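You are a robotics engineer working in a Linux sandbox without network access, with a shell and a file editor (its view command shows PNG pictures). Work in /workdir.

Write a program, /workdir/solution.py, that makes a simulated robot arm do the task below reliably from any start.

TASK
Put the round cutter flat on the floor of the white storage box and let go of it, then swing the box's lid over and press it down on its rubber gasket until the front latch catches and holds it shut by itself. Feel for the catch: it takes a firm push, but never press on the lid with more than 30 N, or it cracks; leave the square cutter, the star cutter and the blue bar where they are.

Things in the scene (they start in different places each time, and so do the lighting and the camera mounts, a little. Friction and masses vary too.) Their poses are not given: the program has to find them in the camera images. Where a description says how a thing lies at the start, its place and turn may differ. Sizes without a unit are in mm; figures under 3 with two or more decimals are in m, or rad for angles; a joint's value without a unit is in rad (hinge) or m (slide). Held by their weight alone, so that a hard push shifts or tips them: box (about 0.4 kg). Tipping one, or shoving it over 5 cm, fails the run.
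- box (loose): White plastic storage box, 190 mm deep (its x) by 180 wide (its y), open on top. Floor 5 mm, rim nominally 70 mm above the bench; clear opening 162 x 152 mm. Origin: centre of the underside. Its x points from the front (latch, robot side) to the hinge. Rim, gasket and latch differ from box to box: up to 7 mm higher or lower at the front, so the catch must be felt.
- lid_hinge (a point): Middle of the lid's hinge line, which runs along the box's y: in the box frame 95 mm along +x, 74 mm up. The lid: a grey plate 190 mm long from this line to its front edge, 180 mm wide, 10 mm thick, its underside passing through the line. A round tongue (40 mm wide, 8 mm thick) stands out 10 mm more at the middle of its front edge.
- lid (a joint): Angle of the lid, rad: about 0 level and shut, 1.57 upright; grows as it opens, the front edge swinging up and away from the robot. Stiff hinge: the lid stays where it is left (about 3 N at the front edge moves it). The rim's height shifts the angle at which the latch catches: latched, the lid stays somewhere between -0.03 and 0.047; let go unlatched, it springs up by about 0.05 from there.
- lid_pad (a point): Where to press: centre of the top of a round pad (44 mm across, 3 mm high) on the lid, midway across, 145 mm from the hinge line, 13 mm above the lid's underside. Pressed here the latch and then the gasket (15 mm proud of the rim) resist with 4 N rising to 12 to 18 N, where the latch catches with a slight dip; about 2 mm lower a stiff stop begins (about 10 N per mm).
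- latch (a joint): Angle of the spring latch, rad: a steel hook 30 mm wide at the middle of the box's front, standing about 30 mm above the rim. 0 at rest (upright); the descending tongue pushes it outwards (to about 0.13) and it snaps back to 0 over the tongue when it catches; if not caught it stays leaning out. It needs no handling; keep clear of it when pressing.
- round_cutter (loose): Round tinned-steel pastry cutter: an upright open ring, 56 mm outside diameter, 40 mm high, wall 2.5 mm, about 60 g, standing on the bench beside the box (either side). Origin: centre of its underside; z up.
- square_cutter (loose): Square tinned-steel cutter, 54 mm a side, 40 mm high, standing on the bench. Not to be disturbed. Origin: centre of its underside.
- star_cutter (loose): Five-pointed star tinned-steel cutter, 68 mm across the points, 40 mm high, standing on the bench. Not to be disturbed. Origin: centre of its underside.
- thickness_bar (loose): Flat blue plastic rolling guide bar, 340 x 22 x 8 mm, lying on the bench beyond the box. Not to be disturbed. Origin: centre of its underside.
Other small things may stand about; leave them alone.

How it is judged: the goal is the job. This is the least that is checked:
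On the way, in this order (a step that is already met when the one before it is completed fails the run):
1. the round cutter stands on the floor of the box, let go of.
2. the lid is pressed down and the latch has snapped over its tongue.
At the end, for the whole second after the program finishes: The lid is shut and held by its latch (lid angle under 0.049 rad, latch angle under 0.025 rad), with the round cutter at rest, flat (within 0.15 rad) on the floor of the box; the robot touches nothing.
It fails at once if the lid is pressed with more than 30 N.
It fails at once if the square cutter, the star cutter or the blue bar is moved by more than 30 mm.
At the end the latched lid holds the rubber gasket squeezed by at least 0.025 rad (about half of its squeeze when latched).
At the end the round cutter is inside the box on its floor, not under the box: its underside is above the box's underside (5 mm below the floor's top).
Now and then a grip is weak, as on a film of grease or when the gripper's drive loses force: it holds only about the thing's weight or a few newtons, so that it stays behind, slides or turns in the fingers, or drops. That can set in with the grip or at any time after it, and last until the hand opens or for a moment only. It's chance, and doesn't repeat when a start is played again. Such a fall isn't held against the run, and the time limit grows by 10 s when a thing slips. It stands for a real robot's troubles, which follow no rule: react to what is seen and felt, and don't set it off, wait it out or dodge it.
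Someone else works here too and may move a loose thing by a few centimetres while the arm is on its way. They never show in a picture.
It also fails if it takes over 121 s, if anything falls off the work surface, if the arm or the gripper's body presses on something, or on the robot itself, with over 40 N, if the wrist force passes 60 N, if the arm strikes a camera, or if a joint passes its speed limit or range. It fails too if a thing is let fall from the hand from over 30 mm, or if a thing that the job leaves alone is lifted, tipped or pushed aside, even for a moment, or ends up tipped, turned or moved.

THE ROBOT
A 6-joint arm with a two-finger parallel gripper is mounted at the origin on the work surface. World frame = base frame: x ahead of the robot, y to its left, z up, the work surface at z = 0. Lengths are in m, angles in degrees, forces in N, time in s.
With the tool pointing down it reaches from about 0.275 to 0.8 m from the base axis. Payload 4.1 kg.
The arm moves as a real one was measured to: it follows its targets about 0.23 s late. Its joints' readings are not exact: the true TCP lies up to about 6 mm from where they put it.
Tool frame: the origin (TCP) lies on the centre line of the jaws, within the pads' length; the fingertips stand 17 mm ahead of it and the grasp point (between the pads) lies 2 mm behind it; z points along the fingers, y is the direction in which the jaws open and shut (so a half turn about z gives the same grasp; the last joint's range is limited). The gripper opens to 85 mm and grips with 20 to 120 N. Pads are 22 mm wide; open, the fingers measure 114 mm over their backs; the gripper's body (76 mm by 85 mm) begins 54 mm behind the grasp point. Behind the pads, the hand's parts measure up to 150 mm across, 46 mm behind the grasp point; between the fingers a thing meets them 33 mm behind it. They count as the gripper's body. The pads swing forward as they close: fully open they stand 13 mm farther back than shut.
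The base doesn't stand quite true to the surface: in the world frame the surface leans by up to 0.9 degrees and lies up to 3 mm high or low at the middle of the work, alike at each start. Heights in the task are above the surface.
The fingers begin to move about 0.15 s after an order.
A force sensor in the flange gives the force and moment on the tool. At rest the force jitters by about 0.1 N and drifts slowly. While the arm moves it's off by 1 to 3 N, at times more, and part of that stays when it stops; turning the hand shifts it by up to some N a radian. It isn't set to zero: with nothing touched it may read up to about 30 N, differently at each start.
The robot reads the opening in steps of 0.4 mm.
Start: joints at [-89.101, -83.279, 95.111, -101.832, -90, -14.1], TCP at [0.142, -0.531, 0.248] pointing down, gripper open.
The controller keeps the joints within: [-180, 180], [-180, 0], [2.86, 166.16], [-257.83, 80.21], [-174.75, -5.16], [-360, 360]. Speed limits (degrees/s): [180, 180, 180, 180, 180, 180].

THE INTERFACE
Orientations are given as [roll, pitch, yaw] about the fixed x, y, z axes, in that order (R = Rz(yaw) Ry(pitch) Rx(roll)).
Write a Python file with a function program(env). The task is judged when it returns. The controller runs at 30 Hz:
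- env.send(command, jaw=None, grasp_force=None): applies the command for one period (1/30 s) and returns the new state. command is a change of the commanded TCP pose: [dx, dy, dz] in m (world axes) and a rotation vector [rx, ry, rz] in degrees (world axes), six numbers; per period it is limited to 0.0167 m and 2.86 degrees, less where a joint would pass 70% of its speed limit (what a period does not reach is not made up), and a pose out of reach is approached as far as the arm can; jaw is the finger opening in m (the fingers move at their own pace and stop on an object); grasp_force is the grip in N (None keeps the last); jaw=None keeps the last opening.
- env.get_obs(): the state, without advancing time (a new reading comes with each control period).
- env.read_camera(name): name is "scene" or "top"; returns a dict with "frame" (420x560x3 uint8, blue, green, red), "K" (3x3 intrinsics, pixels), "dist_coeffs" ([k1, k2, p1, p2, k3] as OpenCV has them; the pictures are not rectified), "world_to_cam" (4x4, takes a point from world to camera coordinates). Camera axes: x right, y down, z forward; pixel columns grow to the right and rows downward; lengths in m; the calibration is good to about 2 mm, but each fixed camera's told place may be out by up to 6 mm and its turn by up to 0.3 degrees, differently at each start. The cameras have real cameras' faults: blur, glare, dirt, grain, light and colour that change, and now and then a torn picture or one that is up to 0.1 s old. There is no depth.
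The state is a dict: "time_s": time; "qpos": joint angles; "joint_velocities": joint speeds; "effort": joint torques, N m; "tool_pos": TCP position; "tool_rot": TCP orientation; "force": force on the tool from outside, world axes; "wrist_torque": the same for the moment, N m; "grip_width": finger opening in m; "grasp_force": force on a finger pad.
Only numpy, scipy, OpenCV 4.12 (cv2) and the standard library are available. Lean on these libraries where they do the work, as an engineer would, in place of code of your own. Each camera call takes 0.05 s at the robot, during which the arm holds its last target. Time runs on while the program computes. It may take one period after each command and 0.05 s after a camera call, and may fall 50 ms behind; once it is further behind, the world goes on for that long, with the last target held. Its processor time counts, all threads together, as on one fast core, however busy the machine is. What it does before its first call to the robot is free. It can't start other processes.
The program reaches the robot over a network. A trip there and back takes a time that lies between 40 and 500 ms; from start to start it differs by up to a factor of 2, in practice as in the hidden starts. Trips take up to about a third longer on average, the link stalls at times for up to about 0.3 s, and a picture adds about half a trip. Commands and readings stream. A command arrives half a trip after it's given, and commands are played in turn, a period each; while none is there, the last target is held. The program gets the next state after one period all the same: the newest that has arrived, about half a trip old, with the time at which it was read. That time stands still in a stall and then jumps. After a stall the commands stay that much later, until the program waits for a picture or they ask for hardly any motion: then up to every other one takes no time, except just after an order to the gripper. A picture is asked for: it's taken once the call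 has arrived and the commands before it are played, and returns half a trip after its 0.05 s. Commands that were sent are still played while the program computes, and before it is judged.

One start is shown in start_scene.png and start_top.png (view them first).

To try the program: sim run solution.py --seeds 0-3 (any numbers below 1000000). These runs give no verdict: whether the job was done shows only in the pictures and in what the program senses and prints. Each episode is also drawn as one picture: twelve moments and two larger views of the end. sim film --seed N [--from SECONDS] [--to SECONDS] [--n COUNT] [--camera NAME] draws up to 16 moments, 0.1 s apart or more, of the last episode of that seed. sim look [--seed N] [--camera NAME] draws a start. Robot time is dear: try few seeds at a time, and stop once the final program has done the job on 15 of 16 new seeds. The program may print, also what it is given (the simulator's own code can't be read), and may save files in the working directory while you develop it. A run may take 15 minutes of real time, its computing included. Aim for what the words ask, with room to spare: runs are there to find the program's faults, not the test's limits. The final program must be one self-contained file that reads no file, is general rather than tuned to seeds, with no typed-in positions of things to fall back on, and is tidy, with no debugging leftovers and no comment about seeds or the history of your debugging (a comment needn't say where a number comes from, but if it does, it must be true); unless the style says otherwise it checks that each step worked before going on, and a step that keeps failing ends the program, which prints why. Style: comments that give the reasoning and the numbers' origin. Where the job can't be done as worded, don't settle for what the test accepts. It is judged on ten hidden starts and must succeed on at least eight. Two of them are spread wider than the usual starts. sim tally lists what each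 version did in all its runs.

View /workdir/start_scene.png

View /workdir/start_top.png

```bash
cd /workdir; ls -la; sim --help; nproc; python3 -V; python3 -c "import matplotlib"
```

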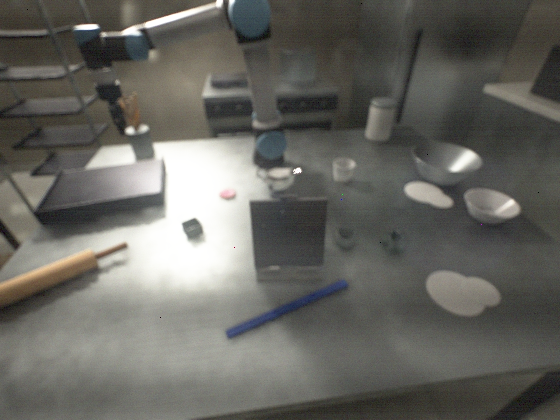

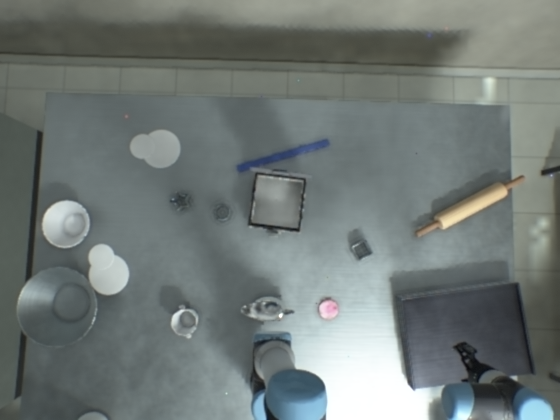

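```text
total 596
drwxr-xr-x  3 agent agent   4096 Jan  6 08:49 .
drwxr-xr-x 23 root  root    4096 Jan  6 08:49 ..
drwxr-xr-x  2 agent agent   4096 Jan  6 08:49 pics
-rw-r--r--  1 agent agent 377698 Jan  1  1970 start_scene.png
-rw-r--r--  1 agent agent 216633 Jan  1  1970 start_top.png
usage: sim [-h] {run,look,film,tally} ...

positional arguments:
  {run,look,film,tally}

options:
  -h, --help            show this help message and exit
4
Python 3.13.15
Traceback (most recent call last):
  File "<string>", line 1, in <module>
    import matplotlib
ModuleNotFoundError: No module named 'matplotlib'
```

```bash
cd /workdir; sim run --help; sim look --help; sim film --help; sim tally; ls pics; python3 -c "
import cv2
for n in ['scene','top']:
    i=cv2.imread(f'start_{n}.png');print(i.shape)
    cv2.imwrite(f'/tmp/{n}.png',cv2.resize(i[120:340,150:430],None,fx=4,fy=4,interpolation=cv2.INTER_CUBIC))
"
```

View /tmp/top.png

View /tmp/scene.png

```text
usage: sim run [-h] [--seeds SEEDS] [--film] program

positional arguments:
  program

options:
  -h, --help     show this help message and exit
  --seeds SEEDS
  --film
usage: sim look [-h] [--seed SEED] [--camera CAMERA]

options:
  -h, --help       show this help message and exit
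  --seed SEED
  --camera CAMERA
usage: sim film [-h] [--seed SEED] [--from START] [--to STOP] [--n N]
                [--camera CAMERA]

options:
  -h, --help       show this help message and exit
  --seed SEED
  --from START
  --to STOP
  --n N
  --camera CAMERA
no runs yet
(420, 560, 3)
(420, 560, 3)
```

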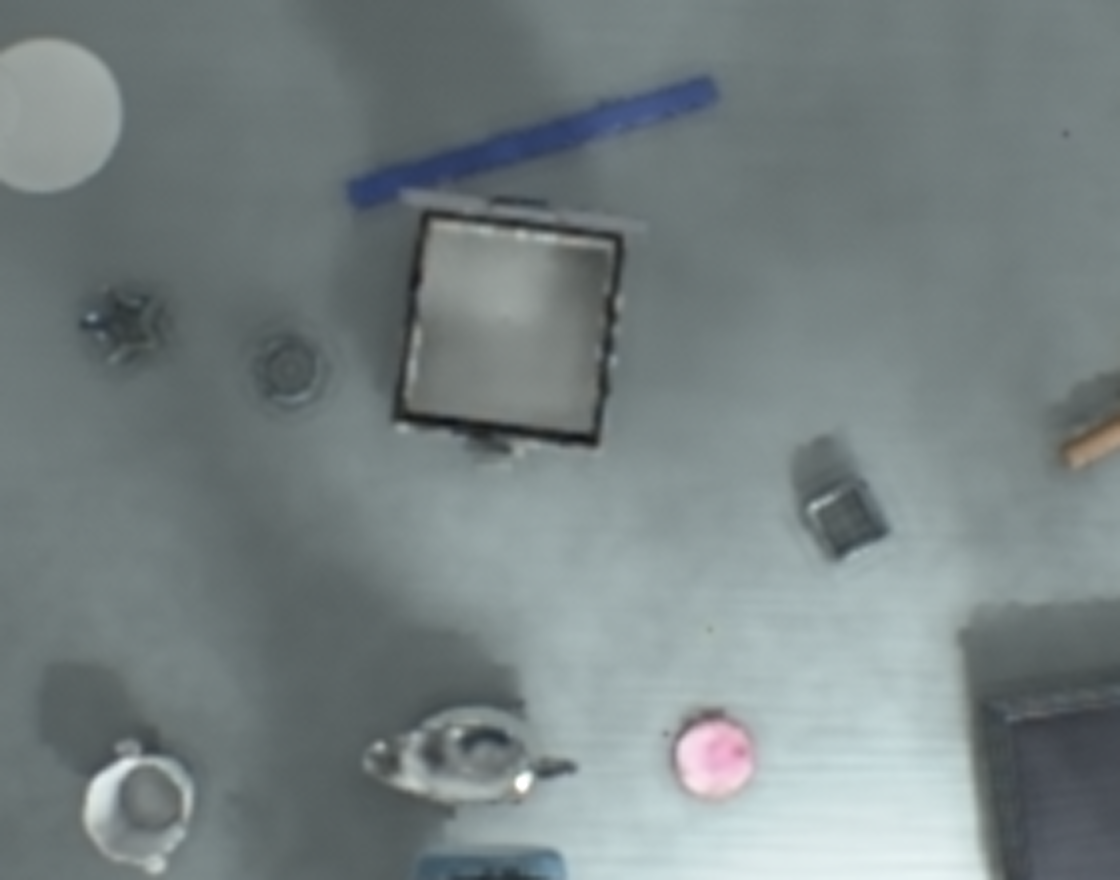

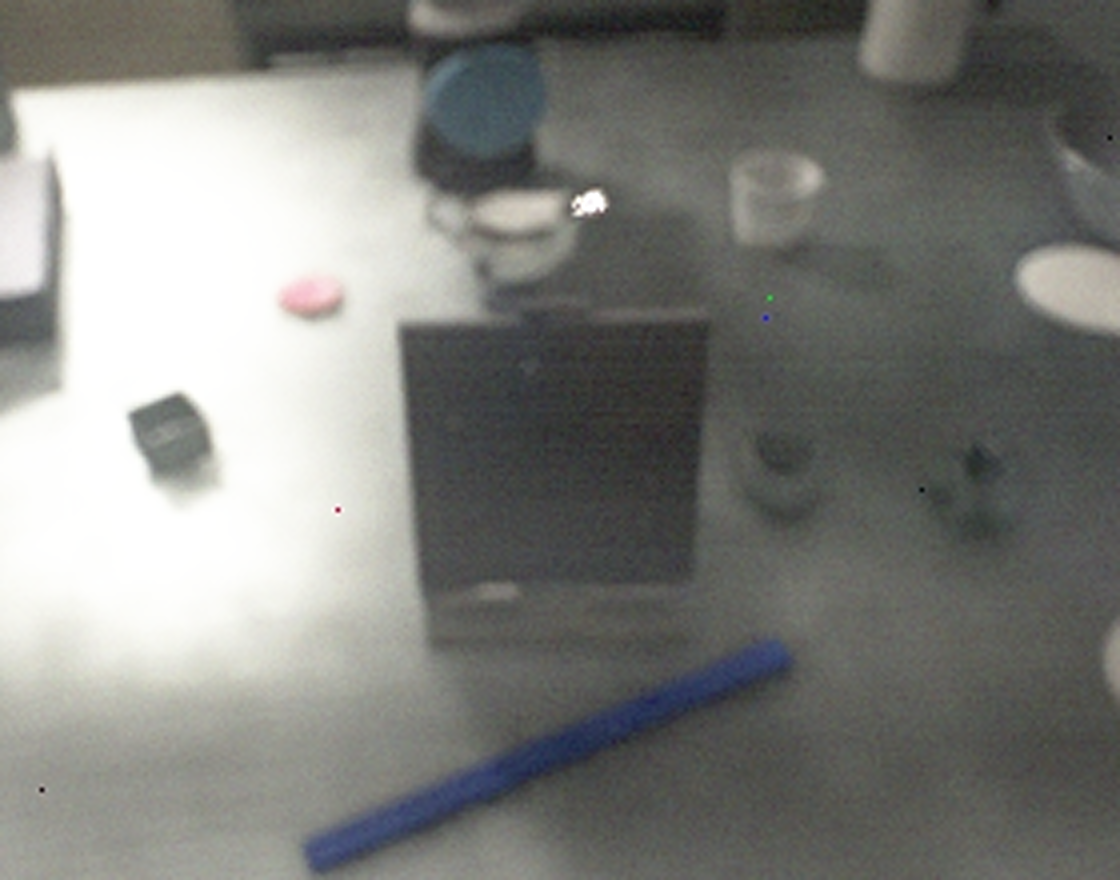

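```bash
cd /workdir; mkdir -p dev data; cat > dev/cap.py <<'E'
import numpy as np, pickle, time, os, glob
def program(env):
    o=env.get_obs(); print(o)
    D={'obs':o,'top':[],'scene':[]}
    for k in range(5):
        for n in ('top','scene'):
            D[n].append(env.read_camera(n)); print(n,env.get_obs()['time_s'])
    for n in ('top','scene'):
        print({k:v for k,v in D[n][0].items() if k!='frame'})
    print(os.getcwd())
    n=len(glob.glob('data/cap*'))
    pickle.dump(D,open(f'data/cap_{time.time_ns()}.pkl','wb'))
E
time sim run dev/cap.py --seeds 0-1; ls data pics; time sim look --seed 2 --camera top
```

```text
seed 0: ran (4.86 s)
  peaks (forces smoothed over 0.04 s; joint_speed as a share of its limit): {'wrist_N': 0.03, 'joint_speed': 0.0}
  printed:
    {'time_s': 0.0, 'qpos': array([ -89.10158345,  -83.28010307,   95.11282746, -101.83155975,
            -90.00021046,  -14.10301235]), 'joint_velocities': array([ 0.0288077 , -0.03059716, -0.08194874, -0.01200467, -0.07204354,
            0.008182  ]), 'effort': array([-2.41735113e-01, -2.79863241e+01, -2.26511686e+01, -2.52008186e+00,
           -8.50812037e-03,  5.56939939e-03]), 'tool_pos': array([ 0.14234608, -0.53122996,  0.24829665]), 'tool_rot': array([-1.79999920e+02,  1.18081814e-03, -7.49985711e+01]), 'force': array([ 3.24796222,  5.93092352, -9.91441555]), 'wrist_torque': array([ 0.20077171, -0.01481439,  0.05780676]), 'grasp_force': 0.0, 'grip_width': 0.08532000000000001}
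    top 0.25
    scene 0.6083
    top 0.9833
    scene 1.3583
    top 1.7083
    scene 2.0417
    top 2.4
    scene 2.7583
    top 3.1167
    scene 3.4583
    {'K': array([[384.58,   0.  , 279.5 ],
           [  0.  , 384.58, 209.5 ],
           [  0.  ,   0.  ,   1.  ]]), 'dist_coeffs': array([-0.05,  0.06,  0.  ,  0.  ,  0.  ]), 'world_to_cam': array([[-0.00734378, -0.99997049, -0.00225619, -0.01233606],
           [-0.99464524,  0.00753723, -0.10307295,  0.60319277],
           [ 0.10308691,  0.00148716, -0.99467124,  1.28178321],
           [ 0.        ,  0.        ,  0.        ,  1.        ]])}
    {'K': array([[287.7,   0. , 279.5],
           [  0. , 287.7, 209.5],
           [  0. ,   0. ,   1. ]]), 'dist_coeffs': array([-0.0076,  0.0103,  0.    ,  0.    ,  0.    ]), 'world_to_cam': array([[ 0.11926173,  0.99280692,  0.01053878, -0.06779743],
           [ 0.66419484, -0.07188827, -0.74409494, -0.28200335],
           [-0.73798499,  0.09574186, -0.66799075,  1.33971922],
           [ 0.        ,  0.        ,  0.        ,  1.        ]])}
    /workdir
seed 1: ran (4.36 s)
  peaks (forces smoothed over 0.04 s; joint_speed as a share of its limit): {'wrist_N': 0.03, 'joint_speed': 0.0}
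  printed:
    {'time_s': 0.0, 'qpos': array([ -89.10020835,  -83.27872797,   95.11145236, -101.83224729,
            -90.00021046,  -14.10026216]), 'joint_velocities': array([-0.02420788,  0.00677513, -0.07064143,  0.01671185,  0.07548229,
            0.0750755 ]), 'effort': array([-2.38742679e-01, -2.80044193e+01, -2.26443388e+01, -2.51803255e+00,
            6.74065851e-03,  1.29000448e-02]), 'tool_pos': array([ 0.14235903, -0.53123975,  0.24829666]), 'tool_rot': array([ 1.79999912e+02,  5.13987848e-04, -7.49999462e+01]), 'force': array([ 0.7971089 , -5.87633169, -2.56256155]), 'wrist_torque': array([1.99371772e-02, 5.11143560e-05, 1.95876382e-02]), 'grasp_force': 0.0, 'grip_width': 0.08532000000000001}
    top 0.2083
    scene 0.525
    top 0.8333
    scene 1.1333
    top 1.4333
    scene 1.75
    top 2.0667
    scene 2.3667
    top 2.675
    scene 2.975
    {'K': array([[384.58,   0.  , 279.5 ],
           [  0.  , 384.58, 209.5 ],
           [  0.  ,   0.  ,   1.  ]]), 'dist_coeffs': array([-0.05,  0.06,  0.  ,  0.  ,  0.  ]), 'world_to_cam': array([[-0.02005682, -0.99977247, -0.00726204,  0.01059087],
           [-0.99349678,  0.02074413, -0.11195457,  0.59938022],
           [ 0.11207974,  0.00496936, -0.99368679,  1.29910441],
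           [ 0.        ,  0.        ,  0.        ,  1.        ]])}
    {'K': array([[287.7,   0. , 279.5],
           [  0. , 287.7, 209.5],
           [  0. ,   0. ,   1. ]]), 'dist_coeffs': array([-0.0076,  0.0103,  0.    ,  0.    ,  0.    ]), 'world_to_cam': array([[ 0.16604468,  0.98602988,  0.0132    , -0.10460538],
           [ 0.63371759, -0.09644134, -0.76752921, -0.26532618],
           [-0.7555337 ,  0.13580921, -0.64087805,  1.32571329],
           [ 0.        ,  0.        ,  0.        ,  1.        ]])}
    /workdir
2 run
data:
cap_1799225896082905291.pkl
cap_1799225896540113948.pkl

pics:
picture: /workdir/pics/look_1.png

real	0m14.903s
user	0m0.031s
sys	0m0.008s

real	0m5.031s
user	0m0.045s
sys	0m0.000s
```

```bash
cd /workdir; for s in 3 4 5 6 7 8 9 10 11 12 13; do sim look --seed $s --camera top; done; python3 -c "
import cv2,glob,numpy as np
f=[f'pics/look_{i}.png' for i in range(1,13)]
I=[cv2.imread(x) for x in f]; print(I[0].shape)
"; ls pics
```

View /workdir/pics/look_1.png

```text
picture: /workdir/pics/look_2.png
picture: /workdir/pics/look_3.png
picture: /workdir/pics/look_4.png
picture: /workdir/pics/look_5.png
picture: /workdir/pics/look_6.png
picture: /workdir/pics/look_7.png
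picture: /workdir/pics/look_8.png
picture: /workdir/pics/look_9.png
picture: /workdir/pics/look_10.png
picture: /workdir/pics/look_11.png
picture: /workdir/pics/look_12.png
(420, 560, 3)
look_1.png
look_10.png
look_11.png
look_12.png
look_2.png
look_3.png
look_4.png
look_5.png
look_6.png
look_7.png
look_8.png
look_9.png
```

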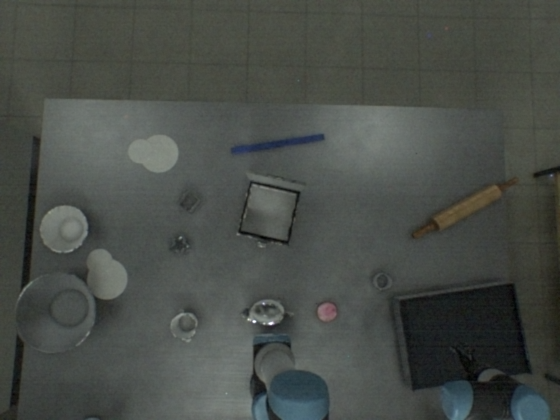

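```bash
cd /workdir; python3 -c "
import cv2,glob,numpy as np
I=[cv2.imread(f'pics/look_{i}.png')[120:350,130:430] for i in range(1,13)]
I=[cv2.resize(cv2.normalize(i,None,0,255,cv2.NORM_MINMAX),None,fx=2,fy=2,interpolation=cv2.INTER_CUBIC) for i in I]
cv2.imwrite('/tmp/m.png',np.vstack([np.hstack(I[k:k+3]) for k in range(0,12,3)]))
"
```

View /tmp/m.png

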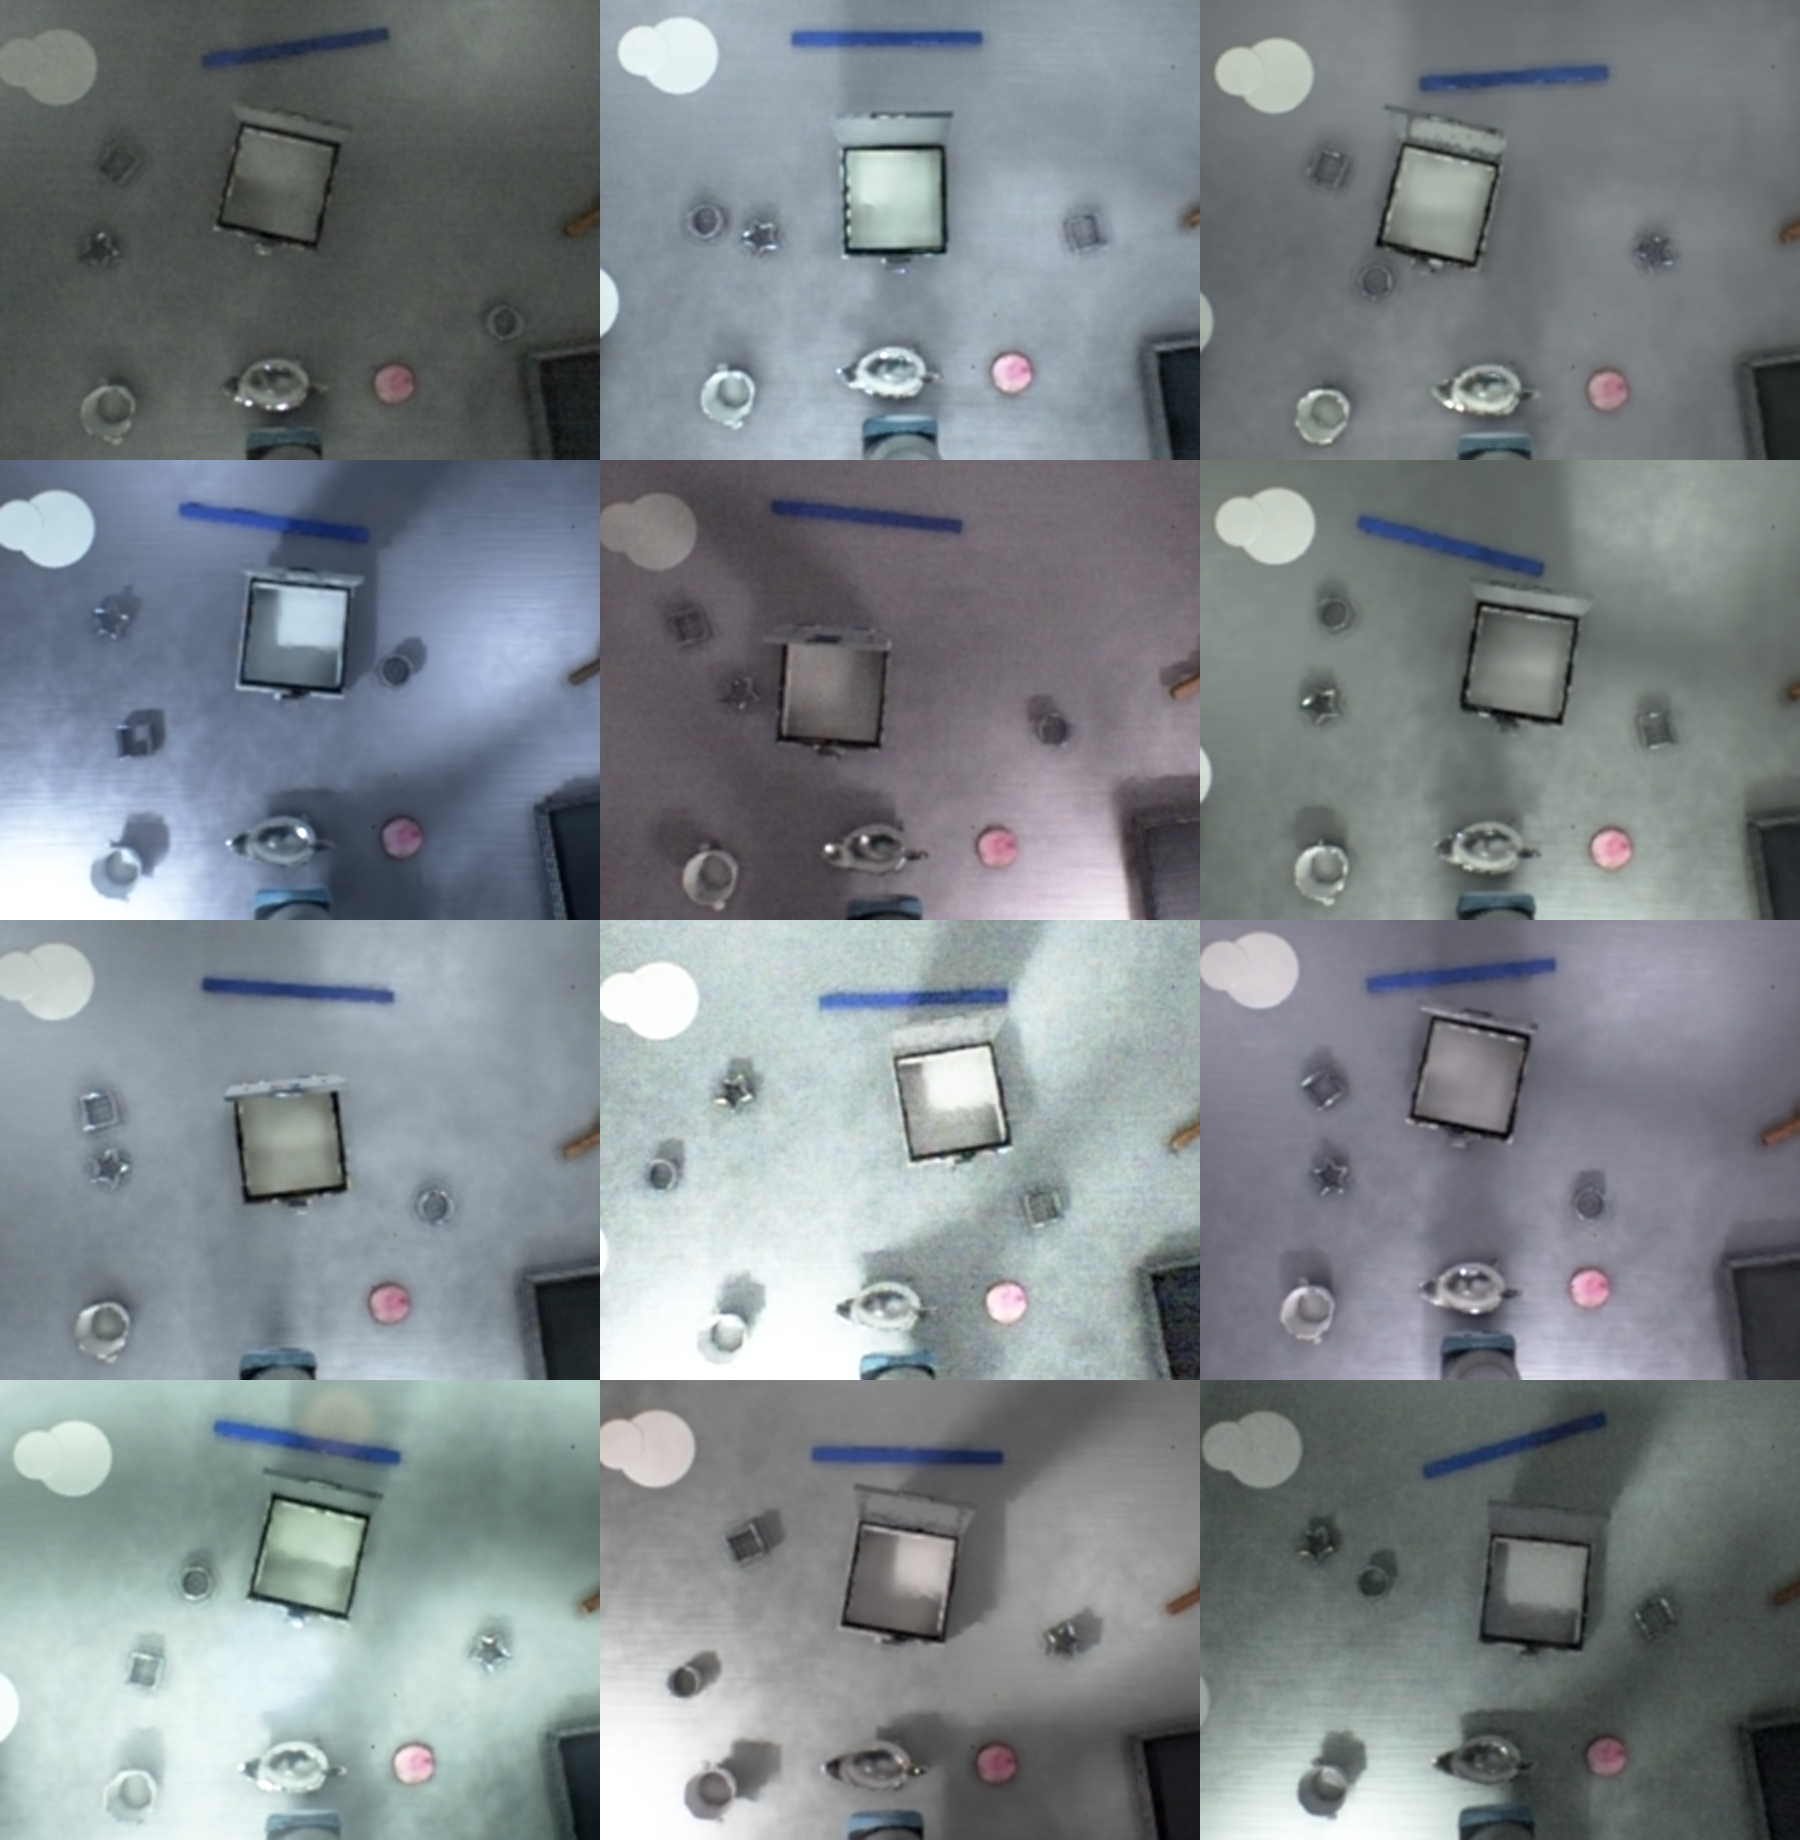

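```bash
cd /workdir; mkdir -p looks; for i in $(seq 1 12); do cp pics/look_$i.png looks/top_$((i+1)).png; done
for s in $(seq 14 61); do p=$(sim look --seed $s --camera top | awk '{print $2}'); mv $p looks/top_$s.png; done
for s in $(seq 2 13); do p=$(sim look --seed $s --camera scene | awk '{print $2}'); mv $p looks/scene_$s.png; done
python3 -c "
import cv2,glob,numpy as np,pickle
O=[]
for f in sorted(glob.glob('data/cap*')):
    D=pickle.load(open(f,'rb'))
    a=np.mean([d['frame'] for d in D['top']],0)[140:290,150:400].astype(np.float32)
    b=D['top'][0]['frame'][140:290,150:400].astype(np.float32)
    print([d['frame'].mean().round(1) for d in D['top']])
    O.append(np.hstack([cv2.resize(cv2.normalize(x,None,0,255,cv2.NORM_MINMAX),None,fx=4,fy=4,interpolation=cv2.INTER_CUBIC) for x in (a,b)]))
cv2.imwrite('/tmp/m.png',np.vstack(O))
I=[cv2.imread(f'looks/scene_{i}.png')[130:360,130:430] for i in range(2,14)]
I=[cv2.resize(cv2.normalize(i,None,0,255,cv2.NORM_MINMAX),None,fx=2,fy=2,interpolation=cv2.INTER_CUBIC) for i in I]
cv2.imwrite('/tmp/m2.png',np.vstack([np.hstack(I[k:k+3]) for k in range(0,12,3)]))
"
```

View /tmp/m.png

View /tmp/m2.png

```text
[np.float64(121.0), np.float64(93.7), np.float64(121.0), np.float64(121.0), np.float64(120.9)]
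[np.float64(118.4), np.float64(118.4), np.float64(138.1), np.float64(97.6), np.float64(118.4)]
[ WARN:0@0.134] global loadsave.cpp:1063 imwrite_ Unsupported depth image for selected encoder is fallbacked to CV_8U.
```

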